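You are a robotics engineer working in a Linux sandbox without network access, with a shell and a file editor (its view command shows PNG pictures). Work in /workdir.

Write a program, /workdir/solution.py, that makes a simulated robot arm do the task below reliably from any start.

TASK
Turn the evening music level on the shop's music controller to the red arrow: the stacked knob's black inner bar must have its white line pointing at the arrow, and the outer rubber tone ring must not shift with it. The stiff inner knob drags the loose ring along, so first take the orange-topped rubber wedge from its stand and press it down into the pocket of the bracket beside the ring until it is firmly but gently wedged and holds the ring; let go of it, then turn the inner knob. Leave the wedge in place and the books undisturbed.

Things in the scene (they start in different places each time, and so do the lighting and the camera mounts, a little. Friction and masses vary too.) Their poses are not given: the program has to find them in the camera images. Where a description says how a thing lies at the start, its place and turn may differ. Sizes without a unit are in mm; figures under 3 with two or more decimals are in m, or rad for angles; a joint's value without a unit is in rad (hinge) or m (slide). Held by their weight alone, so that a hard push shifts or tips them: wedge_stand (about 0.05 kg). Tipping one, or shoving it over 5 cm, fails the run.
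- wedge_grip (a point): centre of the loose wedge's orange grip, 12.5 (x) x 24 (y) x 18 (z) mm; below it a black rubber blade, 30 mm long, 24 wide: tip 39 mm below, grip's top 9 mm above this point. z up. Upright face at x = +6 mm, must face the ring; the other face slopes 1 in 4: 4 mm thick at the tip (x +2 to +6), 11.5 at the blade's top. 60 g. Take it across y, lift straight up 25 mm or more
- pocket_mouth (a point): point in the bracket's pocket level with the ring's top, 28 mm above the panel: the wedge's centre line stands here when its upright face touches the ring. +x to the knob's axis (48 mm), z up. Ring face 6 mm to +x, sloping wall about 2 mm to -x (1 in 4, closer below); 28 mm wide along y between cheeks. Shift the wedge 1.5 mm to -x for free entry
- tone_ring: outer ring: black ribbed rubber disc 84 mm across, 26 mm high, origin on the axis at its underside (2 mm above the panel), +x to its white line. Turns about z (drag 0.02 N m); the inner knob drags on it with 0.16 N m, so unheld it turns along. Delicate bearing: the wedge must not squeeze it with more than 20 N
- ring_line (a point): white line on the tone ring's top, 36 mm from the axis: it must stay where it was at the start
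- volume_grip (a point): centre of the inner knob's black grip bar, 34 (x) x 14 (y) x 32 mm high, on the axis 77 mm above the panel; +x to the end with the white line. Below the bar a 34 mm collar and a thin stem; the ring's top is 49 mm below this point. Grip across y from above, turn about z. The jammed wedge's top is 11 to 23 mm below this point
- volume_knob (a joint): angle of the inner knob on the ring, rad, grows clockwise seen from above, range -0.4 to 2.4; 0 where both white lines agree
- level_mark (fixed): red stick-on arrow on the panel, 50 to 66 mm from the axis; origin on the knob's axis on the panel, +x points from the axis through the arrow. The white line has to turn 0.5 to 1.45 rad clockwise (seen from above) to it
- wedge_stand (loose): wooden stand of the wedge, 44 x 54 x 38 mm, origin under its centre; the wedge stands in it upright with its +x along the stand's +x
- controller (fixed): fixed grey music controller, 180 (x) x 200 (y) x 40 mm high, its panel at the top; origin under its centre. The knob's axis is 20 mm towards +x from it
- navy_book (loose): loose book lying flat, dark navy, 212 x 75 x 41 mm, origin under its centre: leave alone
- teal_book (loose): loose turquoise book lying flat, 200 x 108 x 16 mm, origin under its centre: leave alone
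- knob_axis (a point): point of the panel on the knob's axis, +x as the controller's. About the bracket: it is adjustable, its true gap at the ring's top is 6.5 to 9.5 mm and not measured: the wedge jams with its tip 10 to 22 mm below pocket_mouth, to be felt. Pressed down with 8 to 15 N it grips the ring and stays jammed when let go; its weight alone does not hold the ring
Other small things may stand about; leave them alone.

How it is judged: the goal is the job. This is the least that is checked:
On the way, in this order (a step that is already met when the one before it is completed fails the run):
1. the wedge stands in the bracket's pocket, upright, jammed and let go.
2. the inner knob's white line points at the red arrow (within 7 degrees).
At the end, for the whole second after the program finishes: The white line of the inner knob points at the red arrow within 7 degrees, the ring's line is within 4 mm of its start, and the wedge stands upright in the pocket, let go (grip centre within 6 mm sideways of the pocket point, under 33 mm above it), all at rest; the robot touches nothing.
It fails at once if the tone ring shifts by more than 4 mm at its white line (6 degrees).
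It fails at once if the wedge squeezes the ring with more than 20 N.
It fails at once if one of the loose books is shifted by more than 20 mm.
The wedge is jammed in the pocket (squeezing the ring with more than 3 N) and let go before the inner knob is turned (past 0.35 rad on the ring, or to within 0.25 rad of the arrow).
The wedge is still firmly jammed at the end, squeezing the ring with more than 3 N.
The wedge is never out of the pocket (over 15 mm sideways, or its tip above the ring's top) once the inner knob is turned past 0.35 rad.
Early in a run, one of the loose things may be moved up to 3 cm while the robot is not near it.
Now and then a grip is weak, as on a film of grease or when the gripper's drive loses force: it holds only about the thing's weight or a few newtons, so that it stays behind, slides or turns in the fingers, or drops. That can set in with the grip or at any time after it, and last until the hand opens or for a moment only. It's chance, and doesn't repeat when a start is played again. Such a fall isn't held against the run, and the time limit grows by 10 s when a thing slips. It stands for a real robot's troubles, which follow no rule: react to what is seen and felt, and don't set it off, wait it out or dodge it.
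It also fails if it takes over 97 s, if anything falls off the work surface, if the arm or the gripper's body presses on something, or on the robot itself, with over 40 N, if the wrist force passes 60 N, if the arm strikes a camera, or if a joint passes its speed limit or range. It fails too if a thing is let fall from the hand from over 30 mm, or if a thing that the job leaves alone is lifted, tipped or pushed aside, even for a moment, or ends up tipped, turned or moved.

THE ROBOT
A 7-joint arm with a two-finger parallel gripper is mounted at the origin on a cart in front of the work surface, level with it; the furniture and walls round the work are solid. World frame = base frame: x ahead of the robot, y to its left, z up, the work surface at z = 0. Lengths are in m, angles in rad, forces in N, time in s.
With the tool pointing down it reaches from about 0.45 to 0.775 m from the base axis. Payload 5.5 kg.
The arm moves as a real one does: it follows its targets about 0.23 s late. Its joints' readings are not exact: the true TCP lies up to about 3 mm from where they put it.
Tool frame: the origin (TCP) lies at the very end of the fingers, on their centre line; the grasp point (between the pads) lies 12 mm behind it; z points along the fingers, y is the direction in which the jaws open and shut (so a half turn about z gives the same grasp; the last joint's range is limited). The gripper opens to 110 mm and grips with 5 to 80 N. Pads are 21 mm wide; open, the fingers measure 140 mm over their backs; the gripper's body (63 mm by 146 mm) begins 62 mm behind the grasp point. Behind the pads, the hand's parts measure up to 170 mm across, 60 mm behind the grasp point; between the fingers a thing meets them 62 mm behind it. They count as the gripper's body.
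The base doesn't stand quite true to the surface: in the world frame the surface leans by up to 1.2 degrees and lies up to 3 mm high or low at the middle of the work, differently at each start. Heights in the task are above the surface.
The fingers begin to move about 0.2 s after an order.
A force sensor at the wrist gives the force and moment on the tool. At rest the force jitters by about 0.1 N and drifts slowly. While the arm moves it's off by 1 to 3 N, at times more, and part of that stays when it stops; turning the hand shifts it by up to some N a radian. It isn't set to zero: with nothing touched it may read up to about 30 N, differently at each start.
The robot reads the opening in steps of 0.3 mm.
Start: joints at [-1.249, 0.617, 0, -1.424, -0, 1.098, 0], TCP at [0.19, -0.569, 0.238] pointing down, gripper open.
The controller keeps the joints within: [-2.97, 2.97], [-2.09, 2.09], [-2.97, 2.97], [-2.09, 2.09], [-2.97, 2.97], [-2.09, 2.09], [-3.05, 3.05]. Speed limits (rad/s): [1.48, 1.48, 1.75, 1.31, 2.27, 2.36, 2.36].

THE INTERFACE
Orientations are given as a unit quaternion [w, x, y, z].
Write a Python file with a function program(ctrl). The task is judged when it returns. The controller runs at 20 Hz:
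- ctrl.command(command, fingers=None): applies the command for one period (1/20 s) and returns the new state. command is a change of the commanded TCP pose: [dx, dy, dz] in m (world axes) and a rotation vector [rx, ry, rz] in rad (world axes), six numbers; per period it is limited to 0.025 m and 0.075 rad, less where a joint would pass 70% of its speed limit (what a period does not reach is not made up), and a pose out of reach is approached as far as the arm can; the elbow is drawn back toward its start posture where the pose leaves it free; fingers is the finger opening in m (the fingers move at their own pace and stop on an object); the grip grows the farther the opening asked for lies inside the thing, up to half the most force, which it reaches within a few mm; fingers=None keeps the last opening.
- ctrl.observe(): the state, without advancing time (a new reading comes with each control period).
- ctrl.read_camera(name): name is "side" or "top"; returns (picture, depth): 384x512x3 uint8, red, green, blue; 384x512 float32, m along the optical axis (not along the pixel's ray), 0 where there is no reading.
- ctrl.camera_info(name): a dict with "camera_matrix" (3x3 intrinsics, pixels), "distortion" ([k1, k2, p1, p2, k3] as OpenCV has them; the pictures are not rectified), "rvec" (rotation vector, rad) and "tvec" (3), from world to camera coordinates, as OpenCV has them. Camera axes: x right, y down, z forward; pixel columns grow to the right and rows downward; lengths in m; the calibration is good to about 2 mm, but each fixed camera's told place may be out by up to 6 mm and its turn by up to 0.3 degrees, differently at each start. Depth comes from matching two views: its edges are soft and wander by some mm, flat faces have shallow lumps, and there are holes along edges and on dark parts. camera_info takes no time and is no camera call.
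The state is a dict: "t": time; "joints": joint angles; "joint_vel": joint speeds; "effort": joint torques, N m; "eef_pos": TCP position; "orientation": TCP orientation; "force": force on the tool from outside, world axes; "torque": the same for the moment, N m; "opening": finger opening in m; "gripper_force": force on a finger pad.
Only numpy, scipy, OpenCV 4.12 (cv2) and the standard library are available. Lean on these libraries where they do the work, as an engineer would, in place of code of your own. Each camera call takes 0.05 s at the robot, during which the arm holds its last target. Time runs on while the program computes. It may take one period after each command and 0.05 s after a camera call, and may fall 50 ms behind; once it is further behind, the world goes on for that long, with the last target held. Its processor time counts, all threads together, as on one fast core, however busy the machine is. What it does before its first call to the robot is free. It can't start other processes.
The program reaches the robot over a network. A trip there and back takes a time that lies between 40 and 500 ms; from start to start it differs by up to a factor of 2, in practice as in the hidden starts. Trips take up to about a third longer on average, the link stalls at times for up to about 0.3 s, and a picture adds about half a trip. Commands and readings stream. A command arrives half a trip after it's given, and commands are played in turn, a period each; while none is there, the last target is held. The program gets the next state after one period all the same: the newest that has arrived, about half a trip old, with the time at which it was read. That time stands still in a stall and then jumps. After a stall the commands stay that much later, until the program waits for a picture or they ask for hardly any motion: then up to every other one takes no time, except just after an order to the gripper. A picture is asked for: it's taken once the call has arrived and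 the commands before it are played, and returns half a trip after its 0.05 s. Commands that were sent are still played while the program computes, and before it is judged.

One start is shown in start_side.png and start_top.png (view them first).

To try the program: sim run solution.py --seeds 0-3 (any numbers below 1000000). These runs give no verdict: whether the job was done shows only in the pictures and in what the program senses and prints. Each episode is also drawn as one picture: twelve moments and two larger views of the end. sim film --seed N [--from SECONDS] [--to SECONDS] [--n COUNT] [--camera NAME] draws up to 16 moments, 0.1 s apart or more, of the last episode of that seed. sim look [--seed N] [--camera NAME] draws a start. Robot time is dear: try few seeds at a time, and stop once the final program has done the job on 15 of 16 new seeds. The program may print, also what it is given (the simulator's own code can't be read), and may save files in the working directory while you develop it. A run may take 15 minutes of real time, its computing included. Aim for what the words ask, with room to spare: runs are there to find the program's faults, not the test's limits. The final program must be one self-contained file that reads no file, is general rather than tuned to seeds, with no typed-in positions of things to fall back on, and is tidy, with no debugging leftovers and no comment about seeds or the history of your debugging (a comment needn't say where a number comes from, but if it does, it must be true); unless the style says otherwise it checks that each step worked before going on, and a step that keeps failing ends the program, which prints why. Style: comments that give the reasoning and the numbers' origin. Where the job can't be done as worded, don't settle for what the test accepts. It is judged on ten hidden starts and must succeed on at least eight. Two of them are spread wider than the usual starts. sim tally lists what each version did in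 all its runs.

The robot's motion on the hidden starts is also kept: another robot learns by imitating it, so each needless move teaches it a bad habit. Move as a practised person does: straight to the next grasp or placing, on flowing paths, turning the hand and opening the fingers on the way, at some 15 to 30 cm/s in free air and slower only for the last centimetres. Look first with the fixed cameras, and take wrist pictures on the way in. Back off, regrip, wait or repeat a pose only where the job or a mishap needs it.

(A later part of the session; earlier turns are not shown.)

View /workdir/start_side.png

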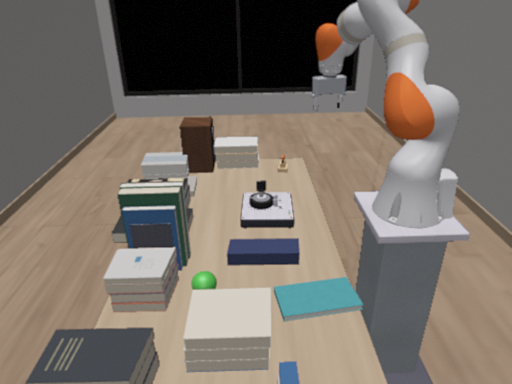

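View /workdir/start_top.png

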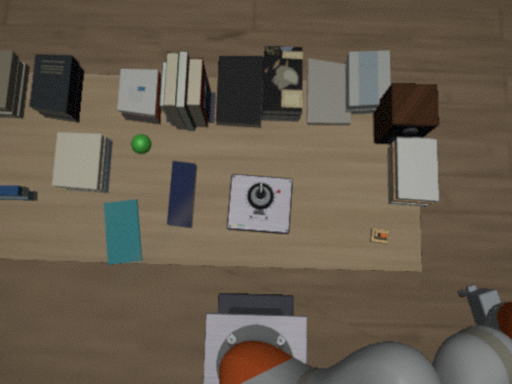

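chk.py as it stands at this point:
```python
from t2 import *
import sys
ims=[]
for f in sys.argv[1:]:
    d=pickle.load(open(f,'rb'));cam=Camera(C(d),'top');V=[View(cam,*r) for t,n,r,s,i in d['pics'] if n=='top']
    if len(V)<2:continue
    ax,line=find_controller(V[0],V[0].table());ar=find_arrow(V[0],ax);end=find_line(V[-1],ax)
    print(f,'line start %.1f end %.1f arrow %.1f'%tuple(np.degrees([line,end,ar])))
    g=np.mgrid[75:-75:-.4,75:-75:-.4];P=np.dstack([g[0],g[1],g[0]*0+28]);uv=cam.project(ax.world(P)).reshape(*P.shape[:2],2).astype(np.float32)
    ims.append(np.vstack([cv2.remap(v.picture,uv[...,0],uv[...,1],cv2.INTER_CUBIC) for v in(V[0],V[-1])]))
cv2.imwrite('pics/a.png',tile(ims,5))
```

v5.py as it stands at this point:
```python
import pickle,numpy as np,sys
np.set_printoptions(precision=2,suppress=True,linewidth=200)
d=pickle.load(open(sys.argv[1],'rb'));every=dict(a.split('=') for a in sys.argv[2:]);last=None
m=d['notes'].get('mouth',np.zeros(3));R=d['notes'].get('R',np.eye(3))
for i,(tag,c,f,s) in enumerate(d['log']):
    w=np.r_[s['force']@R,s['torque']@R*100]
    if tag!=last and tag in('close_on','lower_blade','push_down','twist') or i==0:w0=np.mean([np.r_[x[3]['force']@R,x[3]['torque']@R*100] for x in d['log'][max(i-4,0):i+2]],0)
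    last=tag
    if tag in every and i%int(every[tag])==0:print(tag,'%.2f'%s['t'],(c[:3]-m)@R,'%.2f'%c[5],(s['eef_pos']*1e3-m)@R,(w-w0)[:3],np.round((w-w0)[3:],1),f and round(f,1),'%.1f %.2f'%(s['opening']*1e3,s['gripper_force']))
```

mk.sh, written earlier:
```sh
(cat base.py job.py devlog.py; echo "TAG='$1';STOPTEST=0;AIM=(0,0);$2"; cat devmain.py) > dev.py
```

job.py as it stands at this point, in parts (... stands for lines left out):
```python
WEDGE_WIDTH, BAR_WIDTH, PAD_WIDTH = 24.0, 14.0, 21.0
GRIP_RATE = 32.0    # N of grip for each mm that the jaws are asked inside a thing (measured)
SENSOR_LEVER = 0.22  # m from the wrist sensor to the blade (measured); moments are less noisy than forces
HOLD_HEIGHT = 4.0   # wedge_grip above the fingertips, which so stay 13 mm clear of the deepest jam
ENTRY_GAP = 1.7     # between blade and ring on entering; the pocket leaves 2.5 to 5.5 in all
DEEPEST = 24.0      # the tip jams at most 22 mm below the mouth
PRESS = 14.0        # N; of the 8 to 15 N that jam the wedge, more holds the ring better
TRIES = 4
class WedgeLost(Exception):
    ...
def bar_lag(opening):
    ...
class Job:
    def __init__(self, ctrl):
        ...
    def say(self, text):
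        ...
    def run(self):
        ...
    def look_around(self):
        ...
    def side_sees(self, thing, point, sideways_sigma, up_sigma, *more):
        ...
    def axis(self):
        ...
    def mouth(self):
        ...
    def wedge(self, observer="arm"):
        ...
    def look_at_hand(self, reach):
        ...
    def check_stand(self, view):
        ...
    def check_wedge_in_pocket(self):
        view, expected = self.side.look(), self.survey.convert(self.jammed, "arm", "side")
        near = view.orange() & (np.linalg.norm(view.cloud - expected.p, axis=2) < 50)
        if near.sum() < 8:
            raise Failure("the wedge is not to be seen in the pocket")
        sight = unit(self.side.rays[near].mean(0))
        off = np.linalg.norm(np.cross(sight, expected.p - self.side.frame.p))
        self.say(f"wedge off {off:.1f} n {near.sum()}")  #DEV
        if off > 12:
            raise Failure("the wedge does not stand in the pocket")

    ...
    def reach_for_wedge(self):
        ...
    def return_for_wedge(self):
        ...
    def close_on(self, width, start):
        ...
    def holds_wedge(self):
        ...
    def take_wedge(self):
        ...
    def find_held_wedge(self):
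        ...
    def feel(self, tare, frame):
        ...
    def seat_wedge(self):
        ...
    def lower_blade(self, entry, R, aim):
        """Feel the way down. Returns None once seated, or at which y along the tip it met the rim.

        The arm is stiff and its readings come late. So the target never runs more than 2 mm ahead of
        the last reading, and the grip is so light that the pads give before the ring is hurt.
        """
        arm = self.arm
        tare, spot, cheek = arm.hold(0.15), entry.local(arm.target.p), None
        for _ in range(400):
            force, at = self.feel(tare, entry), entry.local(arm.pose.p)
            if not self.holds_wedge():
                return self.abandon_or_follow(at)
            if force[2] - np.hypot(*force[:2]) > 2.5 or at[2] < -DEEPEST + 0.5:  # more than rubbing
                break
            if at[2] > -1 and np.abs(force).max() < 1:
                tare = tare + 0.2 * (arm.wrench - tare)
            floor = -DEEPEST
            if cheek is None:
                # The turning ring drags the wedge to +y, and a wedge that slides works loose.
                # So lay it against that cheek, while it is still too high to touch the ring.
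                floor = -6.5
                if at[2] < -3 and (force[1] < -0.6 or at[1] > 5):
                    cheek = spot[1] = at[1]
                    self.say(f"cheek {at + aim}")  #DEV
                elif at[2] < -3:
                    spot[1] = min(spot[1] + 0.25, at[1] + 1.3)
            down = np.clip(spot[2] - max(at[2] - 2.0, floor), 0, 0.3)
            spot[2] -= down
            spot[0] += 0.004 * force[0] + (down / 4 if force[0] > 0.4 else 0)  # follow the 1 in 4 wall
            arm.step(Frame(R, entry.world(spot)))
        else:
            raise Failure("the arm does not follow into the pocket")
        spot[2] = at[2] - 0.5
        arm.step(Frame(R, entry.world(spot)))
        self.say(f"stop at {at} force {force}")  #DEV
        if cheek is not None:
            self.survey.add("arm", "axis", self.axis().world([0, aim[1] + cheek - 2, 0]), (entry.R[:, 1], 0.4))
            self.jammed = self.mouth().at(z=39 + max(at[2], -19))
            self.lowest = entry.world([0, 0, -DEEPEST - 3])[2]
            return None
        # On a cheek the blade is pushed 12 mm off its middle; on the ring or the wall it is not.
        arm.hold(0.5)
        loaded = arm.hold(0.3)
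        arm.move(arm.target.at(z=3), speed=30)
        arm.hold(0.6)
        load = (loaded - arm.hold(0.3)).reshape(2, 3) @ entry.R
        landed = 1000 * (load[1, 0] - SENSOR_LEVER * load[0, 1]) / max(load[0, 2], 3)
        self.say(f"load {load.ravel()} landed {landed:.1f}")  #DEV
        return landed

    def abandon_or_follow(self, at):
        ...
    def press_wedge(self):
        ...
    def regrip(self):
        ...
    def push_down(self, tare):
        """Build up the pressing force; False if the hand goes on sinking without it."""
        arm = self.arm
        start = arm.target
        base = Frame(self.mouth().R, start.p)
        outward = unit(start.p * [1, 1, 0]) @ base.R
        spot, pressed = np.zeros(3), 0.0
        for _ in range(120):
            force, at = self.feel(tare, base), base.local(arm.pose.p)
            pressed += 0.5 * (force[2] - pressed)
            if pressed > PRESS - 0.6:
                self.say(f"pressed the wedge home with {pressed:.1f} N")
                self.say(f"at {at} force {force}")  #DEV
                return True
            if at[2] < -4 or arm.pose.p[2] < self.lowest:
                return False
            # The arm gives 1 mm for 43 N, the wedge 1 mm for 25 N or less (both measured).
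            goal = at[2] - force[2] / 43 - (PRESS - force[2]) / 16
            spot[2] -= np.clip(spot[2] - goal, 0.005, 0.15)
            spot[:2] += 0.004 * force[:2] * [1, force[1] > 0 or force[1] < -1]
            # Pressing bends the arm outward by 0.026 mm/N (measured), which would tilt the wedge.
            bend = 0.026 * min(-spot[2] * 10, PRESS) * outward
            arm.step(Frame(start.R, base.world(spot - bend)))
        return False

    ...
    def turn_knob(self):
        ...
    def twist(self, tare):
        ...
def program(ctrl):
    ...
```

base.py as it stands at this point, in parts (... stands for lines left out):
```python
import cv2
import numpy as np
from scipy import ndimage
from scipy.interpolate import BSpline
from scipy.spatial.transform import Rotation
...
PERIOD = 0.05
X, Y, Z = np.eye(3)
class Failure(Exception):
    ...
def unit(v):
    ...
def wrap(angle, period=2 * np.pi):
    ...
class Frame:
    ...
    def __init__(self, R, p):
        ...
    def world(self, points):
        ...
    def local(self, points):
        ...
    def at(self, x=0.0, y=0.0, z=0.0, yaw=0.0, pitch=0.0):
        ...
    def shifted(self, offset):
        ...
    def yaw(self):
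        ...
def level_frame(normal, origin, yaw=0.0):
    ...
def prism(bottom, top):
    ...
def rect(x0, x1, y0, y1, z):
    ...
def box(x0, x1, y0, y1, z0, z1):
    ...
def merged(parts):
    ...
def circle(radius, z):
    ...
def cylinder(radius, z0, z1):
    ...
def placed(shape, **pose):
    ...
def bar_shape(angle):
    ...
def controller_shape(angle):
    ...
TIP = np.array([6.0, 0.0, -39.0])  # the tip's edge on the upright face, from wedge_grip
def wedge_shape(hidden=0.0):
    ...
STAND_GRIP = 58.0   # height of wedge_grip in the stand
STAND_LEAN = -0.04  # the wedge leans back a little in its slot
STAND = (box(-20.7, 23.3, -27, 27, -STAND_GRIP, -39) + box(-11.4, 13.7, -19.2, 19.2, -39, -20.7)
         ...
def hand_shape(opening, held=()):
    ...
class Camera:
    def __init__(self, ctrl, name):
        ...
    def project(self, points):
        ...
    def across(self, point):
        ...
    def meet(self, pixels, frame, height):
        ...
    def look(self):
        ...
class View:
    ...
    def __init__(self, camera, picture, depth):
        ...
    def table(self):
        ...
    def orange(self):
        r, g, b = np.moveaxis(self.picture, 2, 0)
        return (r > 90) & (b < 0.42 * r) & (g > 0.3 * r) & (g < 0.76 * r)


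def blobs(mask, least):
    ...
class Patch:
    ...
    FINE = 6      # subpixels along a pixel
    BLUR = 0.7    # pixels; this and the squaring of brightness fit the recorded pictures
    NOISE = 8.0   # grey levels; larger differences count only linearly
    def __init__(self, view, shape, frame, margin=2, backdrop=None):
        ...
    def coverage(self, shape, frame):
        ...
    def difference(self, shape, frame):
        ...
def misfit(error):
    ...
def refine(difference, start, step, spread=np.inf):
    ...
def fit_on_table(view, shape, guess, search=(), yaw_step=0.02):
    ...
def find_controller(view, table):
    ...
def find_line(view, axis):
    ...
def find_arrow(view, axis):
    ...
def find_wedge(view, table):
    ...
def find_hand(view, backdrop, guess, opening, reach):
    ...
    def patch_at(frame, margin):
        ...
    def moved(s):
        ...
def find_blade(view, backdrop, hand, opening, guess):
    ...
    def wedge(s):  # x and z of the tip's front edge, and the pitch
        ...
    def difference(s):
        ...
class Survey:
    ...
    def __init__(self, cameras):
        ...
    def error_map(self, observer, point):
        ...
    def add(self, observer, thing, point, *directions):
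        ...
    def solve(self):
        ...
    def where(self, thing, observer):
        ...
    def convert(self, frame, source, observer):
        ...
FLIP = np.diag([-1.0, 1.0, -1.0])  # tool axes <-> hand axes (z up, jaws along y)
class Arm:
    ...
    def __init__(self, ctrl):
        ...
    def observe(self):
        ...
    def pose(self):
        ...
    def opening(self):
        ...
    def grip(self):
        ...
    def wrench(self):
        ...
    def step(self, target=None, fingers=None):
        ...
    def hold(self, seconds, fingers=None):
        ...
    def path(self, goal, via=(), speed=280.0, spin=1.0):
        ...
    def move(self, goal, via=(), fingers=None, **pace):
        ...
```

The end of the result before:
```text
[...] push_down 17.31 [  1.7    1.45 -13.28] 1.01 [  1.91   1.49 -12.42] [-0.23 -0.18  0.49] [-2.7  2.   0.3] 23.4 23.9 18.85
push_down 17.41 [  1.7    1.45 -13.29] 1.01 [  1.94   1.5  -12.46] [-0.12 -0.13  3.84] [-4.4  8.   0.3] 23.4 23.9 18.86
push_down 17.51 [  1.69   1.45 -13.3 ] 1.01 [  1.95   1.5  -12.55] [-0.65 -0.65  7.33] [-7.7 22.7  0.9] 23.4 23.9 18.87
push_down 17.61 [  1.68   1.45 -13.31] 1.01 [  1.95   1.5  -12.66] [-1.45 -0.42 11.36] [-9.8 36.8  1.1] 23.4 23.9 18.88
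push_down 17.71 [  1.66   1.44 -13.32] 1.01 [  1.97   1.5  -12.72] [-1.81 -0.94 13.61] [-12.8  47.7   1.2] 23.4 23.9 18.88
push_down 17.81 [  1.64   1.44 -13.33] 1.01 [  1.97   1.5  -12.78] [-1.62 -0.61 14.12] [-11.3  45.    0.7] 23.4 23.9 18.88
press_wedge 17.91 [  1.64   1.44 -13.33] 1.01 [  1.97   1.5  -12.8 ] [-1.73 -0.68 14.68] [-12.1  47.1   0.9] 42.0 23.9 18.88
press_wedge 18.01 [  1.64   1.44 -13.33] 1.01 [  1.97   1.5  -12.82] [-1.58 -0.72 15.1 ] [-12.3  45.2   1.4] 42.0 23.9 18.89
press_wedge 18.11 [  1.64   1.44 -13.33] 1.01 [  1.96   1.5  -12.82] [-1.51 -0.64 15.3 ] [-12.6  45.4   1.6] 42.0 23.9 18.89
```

```bash
cd /workdir; cat > ed.py <<'E'
class F:
    def __init__(s,p):s.p=p;s.s=open(p).read()
    def __call__(s,a,b):
        assert s.s.count(a)>=1,a
        s.s=s.s.replace(a,b);open(s.p,'w').write(s.s)
    def between(s,a,b,new):
        i=s.s.index(a);j=s.s.index(b,i);s.s=s.s[:i]+new+s.s[j:];open(s.p,'w').write(s.s)
E
python3 - <<'E'
from ed import F
j=F('job.py');b=F('base.py')
j("(force[1] < -0.6 or at[1] > 5)","(force[1] < -1.0 - abs(force[0]) or at[1] > 5)")
j("cheek = spot[1] = at[1]\n","cheek = spot[1] = at[1] - 0.1\n")
j("(PRESS - force[2]) / 16","(PRESS - force[2]) / 21")
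j("bend = 0.026 * min(-spot[2] * 10, PRESS)","bend = 0.04 * min(-spot[2] * 20, PRESS)")
j("by 0.026 mm/N","by about 0.04 mm/N")
j("near = view.orange() & (np.linalg.norm(view.cloud - expected.p, axis=2) < 50)","near = view.orange() & (np.linalg.norm(np.cross(self.side.rays, expected.p - self.side.frame.p), axis=2) < 22)")
b("(b < 0.42 * r)","(b < 0.5 * r)")
E
for t in "0 2.8,0" "1 -4.5,0" "2 0,3" "3 0,-3.3"; do set -- $t; sh mk.sh e7 "AIM=($2)"; sim run dev.py --seeds $1-$1 | grep -v -e drawn -e hand -e stand -e "1 run"; done;  python3 chk.py data/e7*
```

View /workdir/pics/a.png

```text
seed 0: ran (33.58 s, 0.5 s of it while the program computed)
  peaks (forces smoothed over 0.04 s; joint_speed as a share of its limit): {'wrist_N': 10.2, 'joint_speed': 0.32}
  printed:
      0.0 s  the knob has to turn 67 degrees
      0.0 s  axis [644.19 -22.61  43.39] -0.24 wedge [546.94 240.31  64.26] -0.34 line -0.13
      7.9 s  grasp offset -1.58 opening 23.6 grip 28.0
     10.5 s  held [-1.29  0.    4.54] tip [  7.44   0.   -33.94] pitch -0.071 fused [  7.44  -0.01 -34.13]
     12.9 s  stop at [0.01 0.01 0.02] force [-0.53 -0.06  3.64]
     15.0 s  load [-0.74 -0.08  5.61 -0.06  0.21  0.  ] landed -7.6
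     15.0 s  the blade met the pocket's rim: moving it over
     17.1 s  stop at [ 0.01  0.   -0.2 ] force [-0.64 -0.15  4.16]
     19.2 s  load [-1.43 -0.19 -0.96 -0.    0.29  0.  ] landed 12.8
     19.2 s  the blade met the pocket's rim: moving it over
     21.4 s  stop at [ 0.03  0.01 -0.4 ] force [-0.71 -0.1   4.22]
     23.5 s  load [-1.32  0.25 -0.78  0.01  0.3  -0.  ] landed -15.4
     23.5 s  the blade met the pocket's rim: moving it over
     25.7 s  stop at [-0.    0.01 -0.22] force [-0.5  -0.09  3.03]
     27.8 s  load [-1.39 -0.33 -0.59 -0.01  0.29 -0.  ] landed 20.9
     27.8 s  the blade met the pocket's rim: moving it over
     30.0 s  stop at [ 0.02  0.01 -0.4 ] force [-0.68 -0.05  4.23]
     32.1 s  load [-1.11 -0.07 -0.69 -0.    0.29  0.  ] landed 5.1
     32.1 s  the blade met the pocket's rim: moving it over
    FAIL the blade does not go into the pocket
    /workdir/data/e7_5653.5.pkl
seed 1: ran (33.02 s, 0.53 s of it while the program computed)
  peaks (forces smoothed over 0.04 s; joint_speed as a share of its limit): {'wrist_N': 12.27, 'joint_speed': 0.35}
  printed:
      0.0 s  the knob has to turn 49 degrees
      0.0 s  axis [598.76  -0.54  37.4 ] 0.22 wedge [491.55 175.88  57.94] -0.10 line -0.23
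      7.8 s  grasp offset 0.40 opening 23.6 grip 40.0
     10.1 s  held [0.56 0.   7.77] tip [  8.26   0.   -30.93] pitch -0.044 fused [  7.69  -0.02 -33.06]
     12.4 s  stop at [0.02 0.01 1.09] force [-0.63  0.35  5.79]
     14.4 s  load [ 0.17  0.02  1.21  0.02 -0.06  0.  ] landed 5.5
     14.4 s  the blade met the pocket's rim: moving it over
     16.4 s  stop at [0.01 0.   0.46] force [-0.88  0.31  6.04]
     18.4 s  load [-0.21 -0.06  0.18  0.    0.    0.  ] landed 4.5
     18.4 s  the blade met the pocket's rim: moving it over
     20.7 s  stop at [-0.01 -0.   -0.38] force [-0.38  0.1   3.19]
     22.7 s  load [ 0.45  0.27  3.08  0.1  -0.1   0.  ] landed 12.2
     22.7 s  the blade met the pocket's rim: moving it over
     25.0 s  stop at [ 0.   0.  -0.8] force [-0.48  0.18  4.11]
     27.0 s  load [ 0.94  0.72  1.91  0.09 -0.17 -0.01] landed -22.6
     27.0 s  the blade met the pocket's rim: moving it over
     29.5 s  stop at [ 0.03 -0.   -1.41] force [-0.99  0.3   6.5 ]
     31.5 s  load [ 0.5   0.05  0.99  0.01 -0.14  0.  ] landed 0.2
     31.5 s  the blade met the pocket's rim: moving it over
    FAIL the blade does not go into the pocket
    /workdir/data/e7_5330.3.pkl
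seed 2: ran (28.7 s, 0.42 s of it while the program computed)
  peaks (forces smoothed over 0.04 s; joint_speed as a share of its limit): {'wrist_N': 15.55, 'joint_speed': 0.45}
  printed:
      0.0 s  the knob has to turn 63 degrees
      0.0 s  axis [573.82  -0.93  43.29] -0.20 wedge [ 436.15 -172.14   57.85] 0.37 line -0.13
      6.0 s  grasp offset -1.09 opening 23.6 grip 30.7
      8.3 s  held [0.77 0.   7.22] tip [  8.25   0.   -31.52] pitch -0.038 fused [  8.16  -0.02 -33.1 ]
     10.5 s  stop at [0.01 0.   0.64] force [-0.29 -0.02  3.12]
     12.6 s  load [-0.61 -1.19  4.26 -0.2   0.12  0.01] landed 14.7
     12.6 s  the blade met the pocket's rim: moving it over
     15.7 s  cheek [-0.02  1.66 -5.74]
     17.7 s  stop at [  1.09   0.76 -13.97] force [ 1.36 -0.4   4.03]
     19.2 s  pressed the wedge home with 14.2 N
     19.2 s  at [-0.07 -0.   -0.22] force [-0.33  0.18 15.44]
     20.4 s  wedge off 4.4 n 23
     21.7 s  bar opening 14.2 grip 39.1
     23.6 s  AXIS ERROR [-0.48 -0.48 70.96] opening 14.2 lag 0.016
     24.8 s  wedge off 4.1 n 22
     24.8 s  done
    /workdir/data/e7_5488.7.pkl
seed 3: ran (29.99 s, 0.46 s of it while the program computed)
  peaks (forces smoothed over 0.04 s; joint_speed as a share of its limit): {'wrist_N': 13.73, 'joint_speed': 0.34}
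  printed:
      0.0 s  the knob has to turn 54 degrees
      0.0 s  axis [ 657.71 -100.94   41.35] 0.04 wedge [ 491.31 -355.64   56.02] 0.06 line -0.15
      6.1 s  grasp offset -0.05 opening 23.6 grip 40.0
      8.8 s  held [0.57 0.   4.3 ] tip [  8.36   0.   -34.38] pitch -0.046 fused [  8.43   0.   -34.39]
     14.1 s  cheek [-0.03  1.51 -6.52]
     18.3 s  stop at [  1.62   4.7  -21.4 ] force [0.   0.12 4.91]
     20.3 s  pressed the wedge home with 13.4 N
     20.3 s  at [-0.07  0.   -0.22] force [ 0.08 -0.06 13.74]
     21.5 s  wedge off 2.0 n 15
     23.0 s  bar opening 14.5 grip 38.0
     24.8 s  AXIS ERROR [-0.21 -0.38 70.99] opening 14.2 lag 0.025
     25.9 s  wedge off 2.6 n 14
     25.9 s  done
    /workdir/data/e7_5441.2.pkl
data/e7_5441.2.pkl line start -8.3 end -61.8 arrow -62.4
data/e7_5488.7.pkl line start -7.4 end -68.5 arrow -70.6
```

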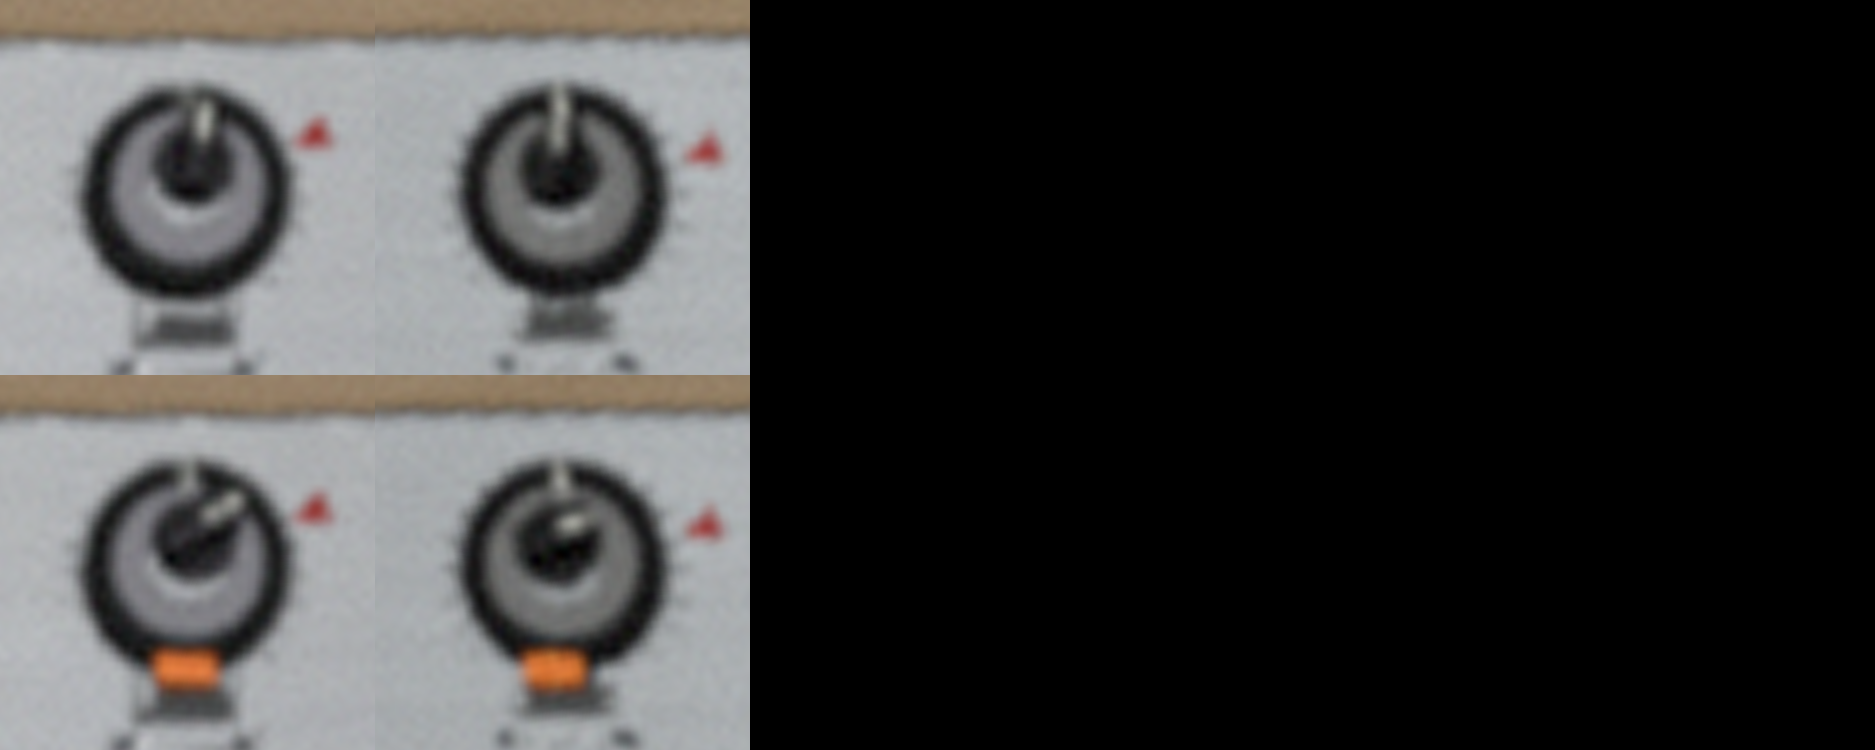

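```bash
cd /workdir; for f in 5653.5 5330.3 5488.7 5441.2; do echo $f; python3 v5.py data/e7_$f.pkl lower_blade=1 | awk '{print $2,$0}' | cut -d' ' -f1,4- | python3 -c "
import sys
L=sys.stdin.readlines()
print(''.join(L[18:44]+L[44:72:3]) if '$f'!='5441.2' else ''.join(L[18:80:3]))"; done
```

```text
5653.5
12.38 [ 0.   -0.    0.13] 1.01 [-0.03 -0.    1.93] [-0.3   0.56  0.59] [-0.5 -0.4 -0.4] 23.8 23.9 6.29
12.43 [ 0.    0.   -0.07] 1.01 [-0.03 -0.    1.72] [-0.33  0.44  0.6 ] [-0.4 -1.6 -0.7] 23.8 23.9 6.29
12.48 [ 0.   -0.   -0.28] 1.01 [-0.02  0.    1.51] [-0.12  0.51  0.69] [ 0.2 -1.2 -1.4] 23.8 23.9 6.29
12.53 [ 0.   -0.   -0.49] 1.01 [-0.03 -0.    1.28] [-0.07  0.79  0.66] [ 0.1 -1.5 -0.4] 23.8 23.9 6.29
12.58 [ 0.    0.   -0.72] 1.01 [-0.02 -0.01  1.05] [0.1  0.51 0.49] [-0.2 -2.3  0.3] 23.8 23.9 6.29
12.63 [ 0.   -0.   -0.95] 1.01 [-0.02 -0.    0.82] [-0.2   0.49  0.85] [-0.5 -1.1 -0.7] 23.8 23.9 6.29
12.68 [ 0.   -0.   -1.18] 1.01 [-0.03 -0.    0.6 ] [0.03 0.22 0.39] [-0.3 -1.6 -0. ] 23.8 23.9 6.29
12.73 [ 0.  -0.  -1.4] 1.01 [-0.02 -0.    0.39] [-0.14  0.21  0.75] [-0.9 -1.1  0. ] 23.8 23.9 6.29
12.78 [ 0.   -0.   -1.61] 1.01 [-0.02 -0.    0.19] [-0.32  0.39  2.52] [-0.4  4.3 -0.7] 23.8 23.9 6.28
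12.83 [-0.   -0.   -1.81] 1.01 [0.01 0.01 0.02] [-0.39  0.28  4.24] [-1.8 10.3  0.3] 23.8 23.9 6.29
12.88 [-0.   -0.   -0.48] 1.01 [ 0.03  0.01 -0.14] [-0.6   0.24  5.82] [-3.  17.6  0.2] 23.8 23.9 6.29
12.93 [-0.   -0.   -0.48] 1.01 [ 0.06  0.01 -0.31] [-0.79  0.03  7.43] [-5.1 24.  -0.7] 23.8 23.9 6.29
12.98 [-0.   -0.   -0.48] 1.01 [ 0.09  0.02 -0.47] [-0.89 -0.21  9.33] [-6.9 30.1  0.6] 23.8 23.9 6.29
13.03 [-0.   -0.   -0.48] 1.01 [ 0.11  0.02 -0.64] [-1.05 -0.14 10.9 ] [-7.7 36.7  0.5] 23.8 23.9 6.26
13.08 [-0.   -0.   -0.48] 1.01 [ 0.13  0.02 -0.83] [-0.93 -0.09 11.48] [-8.5 38.3 -0.4] 23.8 23.9 5.56
13.13 [-0.   -0.   -0.48] 1.01 [ 0.13  0.02 -0.86] [-1.14 -0.09 10.88] [-8.5 35.9 -0. ] 23.8 23.9 5.67
13.18 [-0.   -0.   -0.48] 1.01 [ 0.11  0.01 -0.77] [-0.99  0.01  9.13] [-9.4 32.7 -0.1] 23.8 23.9 5.67
13.23 [-0.   -0.   -0.48] 1.01 [ 0.1   0.02 -0.67] [-0.8  -0.04  7.95] [-7.8 28.4  0.4] 23.8 23.9 5.67
13.28 [-0.   -0.   -0.48] 1.01 [ 0.09  0.01 -0.58] [-0.81 -0.34  7.25] [-8.  26.2  0.1] 23.8 23.9 5.67
13.33 [-0.   -0.   -0.48] 1.01 [ 0.08  0.01 -0.51] [-0.82 -0.18  6.75] [-8.1 23.7 -0.1] 23.8 23.9 5.67
13.38 [-0.   -0.   -0.48] 1.01 [ 0.08  0.   -0.46] [-0.65 -0.14  6.35] [-7.6 22.5 -0.4] 23.8 23.9 5.67
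13.43 [-0.   -0.   -0.48] 1.01 [ 0.07  0.01 -0.42] [-0.96 -0.09  6.33] [-7.1 21.1 -0.4] 23.8 23.9 5.67
13.48 [-0.   -0.   -0.48] 1.01 [ 0.06  0.   -0.4 ] [-0.92 -0.02  6.03] [-6.7 20.4  0.8] 23.8 23.9 5.67
13.53 [-0.   -0.   -0.48] 1.01 [ 0.06  0.   -0.38] [-0.72 -0.    5.81] [-6.5 19.6  0.2] 23.8 23.9 5.67
13.58 [-0.   -0.   -0.48] 1.01 [ 0.06  0.01 -0.36] [-0.77 -0.03  5.95] [-6.9 19.1 -0.1] 23.8 23.9 5.67
13.63 [-0.   -0.   -0.48] 1.01 [ 0.06  0.01 -0.35] [-0.75 -0.07  5.91] [-6.8 18.6  0. ] 23.8 23.9 5.67
13.68 [-0.   -0.   -0.48] 1.01 [ 0.06  0.   -0.35] [-0.63  0.05  5.7 ] [-6.5 17.9 -0.3] 23.8 23.9 5.67
13.83 [0.05 0.   0.3 ] 1.01 [ 0.06  0.01 -0.35] [-0.85 -0.17  5.58] [-7.  18.8 -0.7] 23.8 23.9 5.67
13.98 [0.19 0.   2.23] 1.01 [ 0.05  0.   -0.34] [-0.68 -0.11  5.72] [-6.1 18.9 -0.1] 23.8 23.9 5.67
14.13 [ 0.21 -0.    2.52] 1.01 [ 0.05 -0.   -0.04] [-0.32  0.12  2.11] [-4.3  6.5 -0.5] 23.8 23.9 5.68
14.28 [ 0.21 -0.    2.52] 1.01 [ 0.08 -0.01  1.07] [-0.09  0.2   0.56] [-0.2 -0.3 -0.7] 23.8 23.9 5.68
14.43 [ 0.21 -0.    2.52] 1.01 [ 0.15 -0.    1.98] [ 0.06 -0.03  0.09] [-1.2 -1.6 -0. ] 23.8 23.9 5.68
14.58 [ 0.21 -0.    2.52] 1.01 [ 0.17 -0.    2.33] [0.07 0.26 0.23] [-0.6 -1.  -0.2] 23.8 23.9 5.68
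14.73 [ 0.21 -0.    2.52] 1.01 [ 0.18 -0.    2.44] [0.07 0.08 0.46] [-0.4 -1.4 -0. ] 23.8 23.9 5.68
14.88 [ 0.21 -0.    2.52] 1.01 [ 0.18 -0.    2.47] [-0.1   0.01  0.24] [-0.1 -1.1 -0. ] 23.8 23.9 5.68
15.68 [-0.   2.2  4. ] 1.01 [0.02 1.81 3.91] [ 0.41  0.22 -0.2 ] [ 0.7 -0.6 -0. ] 23.8 23.9 5.68

5330.3
12.11 [-1.5  -0.    0.26] 1.47 [-1.52  0.    2.1 ] [ 0.07 -0.29 -0.14] [ 0.4 -0.8  0.6] 23.8 23.9 7.36
12.16 [-1.5 -0.   0.1] 1.47 [-1.52  0.01  1.91] [ 0.28 -0.1   0.03] [ 0.2 -0.9 -0.2] 23.8 23.9 7.36
12.21 [-1.5   0.   -0.09] 1.47 [-1.52  0.01  1.72] [0.11 0.03 0.23] [-0.  -1.3 -0. ] 23.8 23.9 7.36
12.27 [-1.5  -0.   -0.28] 1.47 [-1.52  0.01  1.47] [ 0.17  0.06 -0.17] [-0.4 -1.  -0.1] 23.8 23.9 7.36
12.31 [-1.5  -0.   -0.53] 1.47 [-1.51  0.    1.29] [ 0.15 -0.01  0.42] [ 0.  -0.4 -0.8] 23.8 23.9 7.35
12.37 [-1.5  -0.   -0.71] 1.47 [-1.48  0.01  1.09] [-0.54  0.29  5.87] [ 7.6 12.9  0.3] 23.8 23.9 7.38
12.42 [-1.5  -0.    0.59] 1.47 [-1.41  0.    0.98] [-1.02  0.39  9.96] [14.4 26.2 -0.3] 23.8 23.9 7.41
12.47 [-1.5  -0.    0.59] 1.47 [-1.35  0.    0.87] [-1.25  1.49 12.88] [32.7 36.2 -0.8] 23.8 23.9 7.26
12.51 [-1.5  -0.    0.59] 1.47 [-1.31  0.03  0.77] [-1.3   1.65 13.61] [34.7 35.3 -1.8] 23.8 23.9 6.80
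12.57 [-1.5  -0.    0.59] 1.47 [-1.27  0.03  0.56] [-0.59  1.32 11.75] [31.1 22.  -2.5] 23.8 23.9 6.06
12.62 [-1.5  -0.    0.59] 1.47 [-1.26  0.04  0.34] [-0.48  1.56 11.99] [35.  20.  -3.2] 23.8 23.9 6.09
12.67 [-1.5  -0.    0.59] 1.47 [-1.28  0.04  0.21] [-0.71  1.62 12.03] [32.8 21.1 -3.1] 23.8 23.9 6.12
12.72 [-1.5  -0.    0.59] 1.47 [-1.31  0.05  0.27] [-0.7   1.52  9.7 ] [31.8 16.4 -3. ] 23.8 23.9 6.15
12.77 [-1.5  -0.    0.59] 1.47 [-1.33  0.05  0.35] [-0.55  1.33  7.26] [29.9  9.5 -3.3] 23.8 23.9 6.13
12.81 [-1.5  -0.    0.59] 1.47 [-1.35  0.05  0.41] [-0.1   1.27  5.35] [22.2  3.  -2.7] 23.8 23.9 6.09
12.86 [-1.5  -0.    0.59] 1.47 [-1.37  0.05  0.46] [0.06 0.93 3.71] [16.2 -3.6 -1.7] 23.8 23.9 6.07
12.91 [-1.5  -0.    0.59] 1.47 [-1.4   0.03  0.5 ] [0.41 0.68 2.42] [12.  -7.9 -0.8] 23.8 23.9 6.04
12.97 [-1.5  -0.    0.59] 1.47 [-1.42  0.02  0.53] [0.47 0.55 1.65] [  6.7 -10.2  -0.3] 23.8 23.9 6.04
13.02 [-1.5  -0.    0.59] 1.47 [-1.44  0.02  0.54] [0.35 0.1  1.2 ] [ 2.7 -8.7 -0.4] 23.8 23.9 6.03
13.06 [-1.5  -0.    0.59] 1.47 [-1.45  0.01  0.56] [0.16 0.15 0.98] [ 1.2 -8.3 -0.2] 23.8 23.9 6.03
13.12 [-1.5  -0.    0.59] 1.47 [-1.47  0.    0.57] [0.39 0.17 0.79] [ 0.8 -6.3 -0.1] 23.8 23.9 6.02
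13.16 [-1.5  -0.    0.59] 1.47 [-1.48  0.    0.57] [0.04 0.08 0.71] [ 0.3 -4.2 -0.5] 23.8 23.9 6.02
13.22 [-1.5  -0.    0.59] 1.47 [-1.49  0.    0.57] [ 0.32 -0.13  0.82] [ 0.8 -5.2 -0.2] 23.8 23.9 6.02
13.27 [-1.49 -0.    0.71] 1.47 [-1.49 -0.    0.58] [0.26 0.27 0.54] [-0.2 -4.5 -0.3] 23.8 23.9 6.02
13.32 [-1.47 -0.    1.21] 1.47 [-1.49  0.    0.58] [0.12 0.18 0.67] [ 0.4 -4.9 -0.5] 23.8 23.9 6.02
13.36 [-1.43 -0.    2.09] 1.47 [-1.49  0.    0.58] [0.16 0.05 0.65] [ 0.4 -4.2 -0.2] 23.8 23.9 6.02
13.42 [-1.4  -0.    2.96] 1.47 [-1.5   0.    0.58] [0.12 0.14 0.56] [-0.1 -3.3  0.5] 23.8 23.9 6.02
13.56 [-1.37  0.    3.58] 1.47 [-1.51  0.    0.62] [0.02 0.1  0.3 ] [-0.3 -1.1 -0.1] 23.8 23.9 6.03
13.71 [-1.37  0.    3.58] 1.47 [-1.49  0.01  1.46] [-0.07  0.09 -0.19] [-0.1 -1.3 -0.8] 23.8 23.9 6.03
13.87 [-1.37  0.    3.58] 1.47 [-1.41  0.    2.79] [ 0.45  0.2  -0.22] [-0.3 -1.7 -0.3] 23.8 23.9 6.03
14.02 [-1.37  0.    3.58] 1.47 [-1.39  0.    3.32] [ 0.11  0.01 -0.46] [ 0.2 -1.2 -0.2] 23.8 23.9 6.03
14.17 [-1.37  0.    3.58] 1.47 [-1.38  0.    3.5 ] [0.21 0.04 0.  ] [-0.7 -1.9 -0.6] 23.8 23.9 6.03
14.31 [-1.37  0.    3.58] 1.47 [-1.39  0.    3.54] [ 0.24  0.22 -0.04] [ 0.4 -1.3 -1. ] 23.8 23.9 6.03
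15.06 [-3. -0.  4.] 1.47 [-2.62  0.    4.11] [ 0.19  0.09 -0.13] [-0.4  0.  -0.4] 23.8 23.9 6.03
15.21 [-3.  -0.   3.7] 1.47 [-2.89  0.    4.03] [-0.15 -0.25 -0.15] [-0.1 -0.1  0.6] 23.8 23.9 6.03
15.36 [-3.  -0.   2.8] 1.47 [-2.98  0.    4.  ] [ 0.03 -0.11 -0.09] [-0.5  0.7  0.3] 23.8 23.9 6.03

5488.7
10.22 [-0.    2.2  -0.18] 1.04 [-0.02  2.2   1.58] [-0.3   0.04  0.33] [ 0.7 -0.6 -0.4] 23.8 23.9 6.32
10.28 [ 0.    2.2  -0.42] 1.04 [-0.02  2.2   1.33] [-0.3   0.09  0.25] [-1.2  0.   0. ] 23.8 23.9 6.32
10.32 [ 0.    2.2  -0.67] 1.04 [-0.02  2.19  1.13] [-0.22  0.14  0.19] [-1.4  0.9  0.2] 23.8 23.9 6.30
10.38 [-0.    2.2  -0.87] 1.04 [-0.01  2.2   0.85] [-0.75  0.02  2.21] [-0.7  3.2 -0.1] 23.8 23.9 6.25
10.43 [-0.    2.2  -1.15] 1.04 [0.01 2.2  0.64] [-0.75 -0.05  3.52] [-1.2  6.5  0.3] 23.8 23.9 6.22
10.47 [-0.    2.2   0.14] 1.04 [0.04 2.2  0.43] [-0.85 -0.18  4.56] [-0.5 10.6 -0.1] 23.8 23.9 6.19
10.53 [-0.    2.2   0.14] 1.04 [0.06 2.2  0.21] [-0.92 -0.32  5.55] [-10.4  12.6   0.5] 23.8 23.9 6.03
10.57 [-0.    2.2   0.14] 1.04 [ 0.07  2.17 -0.  ] [-0.95 -1.1   6.73] [-24.8  16.    0.5] 23.8 23.9 5.78
10.62 [-0.    2.2   0.14] 1.04 [ 0.08  2.14 -0.21] [-1.09 -1.3   8.07] [-27.8  20.6   1.2] 23.8 23.9 5.89
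10.68 [-0.    2.2   0.14] 1.04 [ 0.09  2.14 -0.28] [-0.75 -0.81  7.08] [-19.8  16.6   0.3] 23.8 23.9 5.91
10.72 [-0.    2.2   0.14] 1.04 [ 0.05  2.14 -0.23] [-0.84 -0.63  5.91] [-21.3  15.1  -0. ] 23.8 23.9 5.90
10.78 [-0.    2.2   0.14] 1.04 [ 0.06  2.14 -0.13] [-0.85 -0.73  5.45] [-20.9  14.9   1.3] 23.8 23.9 5.90
10.82 [-0.    2.2   0.14] 1.04 [ 0.05  2.14 -0.06] [-0.7  -1.06  5.23] [-21.1  14.5  -0. ] 23.8 23.9 5.90
10.88 [-0.    2.2   0.14] 1.04 [0.04 2.14 0.03] [-1.01 -1.06  4.98] [-20.4  13.3   0.8] 23.8 23.9 5.90
10.93 [-0.    2.2   0.14] 1.04 [0.04 2.15 0.09] [-0.74 -1.09  4.96] [-20.8  13.5   0.8] 23.8 23.9 5.90
10.97 [-0.    2.2   0.14] 1.04 [0.04 2.14 0.12] [-0.96 -0.83  4.7 ] [-20.4  13.2   0.8] 23.8 23.9 5.90
11.03 [-0.    2.2   0.14] 1.04 [0.04 2.14 0.15] [-0.77 -0.94  4.86] [-20.1  12.7   0.4] 23.8 23.9 5.90
11.07 [-0.    2.2   0.14] 1.04 [0.04 2.14 0.17] [-0.91 -1.11  4.66] [-20.   12.7  -1.2] 23.8 23.9 5.90
11.12 [-0.    2.2   0.14] 1.04 [0.04 2.14 0.19] [-0.71 -0.99  4.68] [-21.   12.8   0.3] 23.8 23.9 5.90
11.18 [-0.    2.2   0.14] 1.04 [0.04 2.14 0.19] [-0.78 -1.04  4.62] [-21.5  12.1   0.3] 23.8 23.9 5.90
11.22 [-0.    2.2   0.14] 1.04 [0.04 2.14 0.2 ] [-0.89 -0.79  4.61] [-20.4  11.6   0.9] 23.8 23.9 5.90
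11.28 [-0.    2.2   0.14] 1.04 [0.04 2.14 0.21] [-0.87 -0.9   4.72] [-20.4  12.6   0.7] 23.8 23.9 5.90
11.32 [0.   2.2  0.19] 1.04 [0.03 2.14 0.21] [-0.8  -1.01  4.53] [-19.8  12.3  -0. ] 23.8 23.9 5.90
11.37 [0.01 2.2  0.42] 1.04 [0.04 2.14 0.21] [-0.62 -1.01  4.6 ] [-20.9  12.3   0.6] 23.8 23.9 5.90
11.43 [0.03 2.2  0.92] 1.04 [0.03 2.14 0.21] [-0.89 -1.08  4.56] [-20.5  12.5   0.3] 23.8 23.9 5.90
11.47 [0.06 2.2  1.64] 1.04 [0.04 2.14 0.21] [-0.86 -1.25  4.61] [-20.4  12.9  -0.4] 23.8 23.9 5.90
11.52 [0.08 2.2  2.35] 1.04 [0.03 2.14 0.22] [-0.63 -1.01  4.44] [-20.1  11.9  -0.2] 23.8 23.9 5.90
11.67 [0.11 2.2  3.14] 1.04 [0.01 2.14 0.5 ] [-0.5  -0.77  1.75] [-19.1   6.4  -0.5] 23.8 23.9 5.91
11.82 [0.11 2.2  3.14] 1.04 [0.04 2.2  1.7 ] [-0.19 -0.1   0.85] [-1.3 -0.2 -1.4] 23.8 23.9 5.92
11.97 [0.11 2.2  3.14] 1.04 [0.08 2.2  2.62] [-0.01  0.36  0.87] [-0.9  0.2 -0.9] 23.8 23.9 5.92
12.12 [0.11 2.2  3.14] 1.04 [0.09 2.19 2.95] [-0.11  0.28  0.45] [-1.1 -0.1 -0.9] 23.8 23.9 5.92
12.28 [0.11 2.2  3.14] 1.04 [0.09 2.19 3.07] [-0.24  0.08  0.55] [-1.3 -0.3 -0.8] 23.8 23.9 5.92
12.43 [0.11 2.2  3.14] 1.04 [0.09 2.19 3.1 ] [-0.17  0.41  0.38] [-0.1  0.3 -0.9] 23.8 23.9 5.92
12.57 [0.11 2.2  3.14] 1.04 [0.09 2.2  3.11] [-0.08  0.22  0.51] [-0.6  0.7 -0.8] 23.8 23.9 5.92
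13.38 [0. 0. 4.] 1.04 [-0.02  0.11  4.  ] [ 0.06  0.01 -0.12] [-0.   0.5  0.2] 23.8 23.9 5.92
13.53 [-0.  -0.   3.1] 1.04 [-0.02  0.03  3.99] [-0.06 -0.09  0.03] [ 0.8 -0.5  0.2] 23.8 23.9 5.92

5441.2
10.66 [ 0.   -0.    0.31] 1.29 [-0.03  0.01  2.14] [-0.16  0.3  -0.23] [ 1.5 -0.2 -0.2] 23.8 23.9 5.72
10.81 [ 0.   -0.   -0.23] 1.29 [-0.02  0.    1.57] [-0.13  0.46 -0.17] [ 0.2 -1.2 -0.1] 23.8 23.9 5.72
10.96 [ 0.   -0.   -0.86] 1.29 [-0.02  0.01  0.92] [-0.2   0.38 -0.01] [ 1.3 -1.2  0.1] 23.8 23.9 5.72
11.11 [ 0.  -0.  -1.5] 1.29 [-0.03  0.01  0.31] [-0.03  0.25 -0.17] [ 0.5 -0.9 -0.5] 23.8 23.9 5.72
11.26 [ 0.   -0.   -2.09] 1.29 [-0.03  0.01 -0.29] [ 0.03  0.26 -0.28] [ 0.7 -1.2 -0.5] 23.8 23.9 5.72
11.41 [-0.   -0.   -2.68] 1.29 [ 0.01  0.   -0.87] [-0.11  0.54  1.88] [-0.1  3.3 -0.5] 23.8 23.9 5.73
11.56 [-0.    0.   -3.26] 1.29 [-0.02  0.14 -1.52] [-0.16  2.46 -0.15] [49.  -0.6 -1.3] 23.8 23.9 5.79
11.71 [-0.   -0.   -3.91] 1.29 [-0.    0.23 -2.1 ] [-0.28  3.38  1.38] [64.5  2.2 -1.6] 23.8 23.9 5.81
11.86 [-0.01 -0.   -4.48] 1.29 [ 0.01  0.27 -2.68] [-0.04  3.42  1.1 ] [73.6  1.9 -1.8] 23.8 23.9 5.83
12.01 [-0.01  0.25 -5.09] 1.29 [ 0.01  0.29 -3.3 ] [-0.02  3.66  1.43] [79.7  1.9 -2.1] 23.8 23.9 5.86
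12.16 [-0.01  1.   -5.69] 1.29 [ 0.01  0.31 -3.89] [-0.15  3.91  1.62] [84.   2.3 -2.3] 23.8 23.9 5.87
12.31 [-0.01  1.62 -6.29] 1.29 [ 0.01  0.35 -4.48] [0.01 3.68 1.72] [77.9  1.5 -2.1] 23.8 23.9 5.84
12.46 [-0.01  1.8  -6.5 ] 1.29 [-0.01  0.6  -5.11] [-0.01  1.12  0.28] [24.2 -1.7 -0.1] 23.8 23.9 5.73
12.61 [-0.01  2.16 -6.5 ] 1.29 [-0.03  1.05 -5.73] [ 0.07  0.49 -0.43] [ 0.1 -1.7 -0.2] 23.8 23.9 5.72
12.76 [-0.01  2.67 -6.5 ] 1.29 [-0.04  1.49 -6.23] [-0.19  0.23 -0.33] [ 1.  -0.7  0.1] 23.8 23.9 5.72
12.91 [-0.01  3.   -6.5 ] 1.29 [-0.04  1.82 -6.43] [ 0.1   0.51 -0.26] [ 0.8 -2.  -0.2] 23.8 23.9 5.72
13.06 [-0.01  3.39 -6.5 ] 1.29 [-0.04  2.23 -6.5 ] [-0.13  0.25 -0.32] [ 0.1 -1.  -1. ] 23.8 23.9 5.72
13.21 [-0.01  3.82 -6.5 ] 1.29 [-0.04  2.65 -6.52] [-0.2   0.54 -0.18] [ 0.5 -0.6 -0. ] 23.8 23.9 5.72
13.36 [-0.01  4.19 -6.5 ] 1.29 [-0.04  3.02 -6.53] [-0.02  0.27 -0.11] [ 0.4 -1.3  0.2] 23.8 23.9 5.72
13.51 [-0.01  4.59 -6.5 ] 1.29 [-0.04  3.42 -6.53] [ 0.13  0.39 -0.28] [ 0.3 -1.6 -0.1] 23.8 23.9 5.72
13.66 [-0.01  4.99 -6.5 ] 1.29 [-0.04  3.82 -6.53] [ 0.12  0.43 -0.23] [ 0.6 -1.4 -0.8] 23.8 23.9 5.72
```

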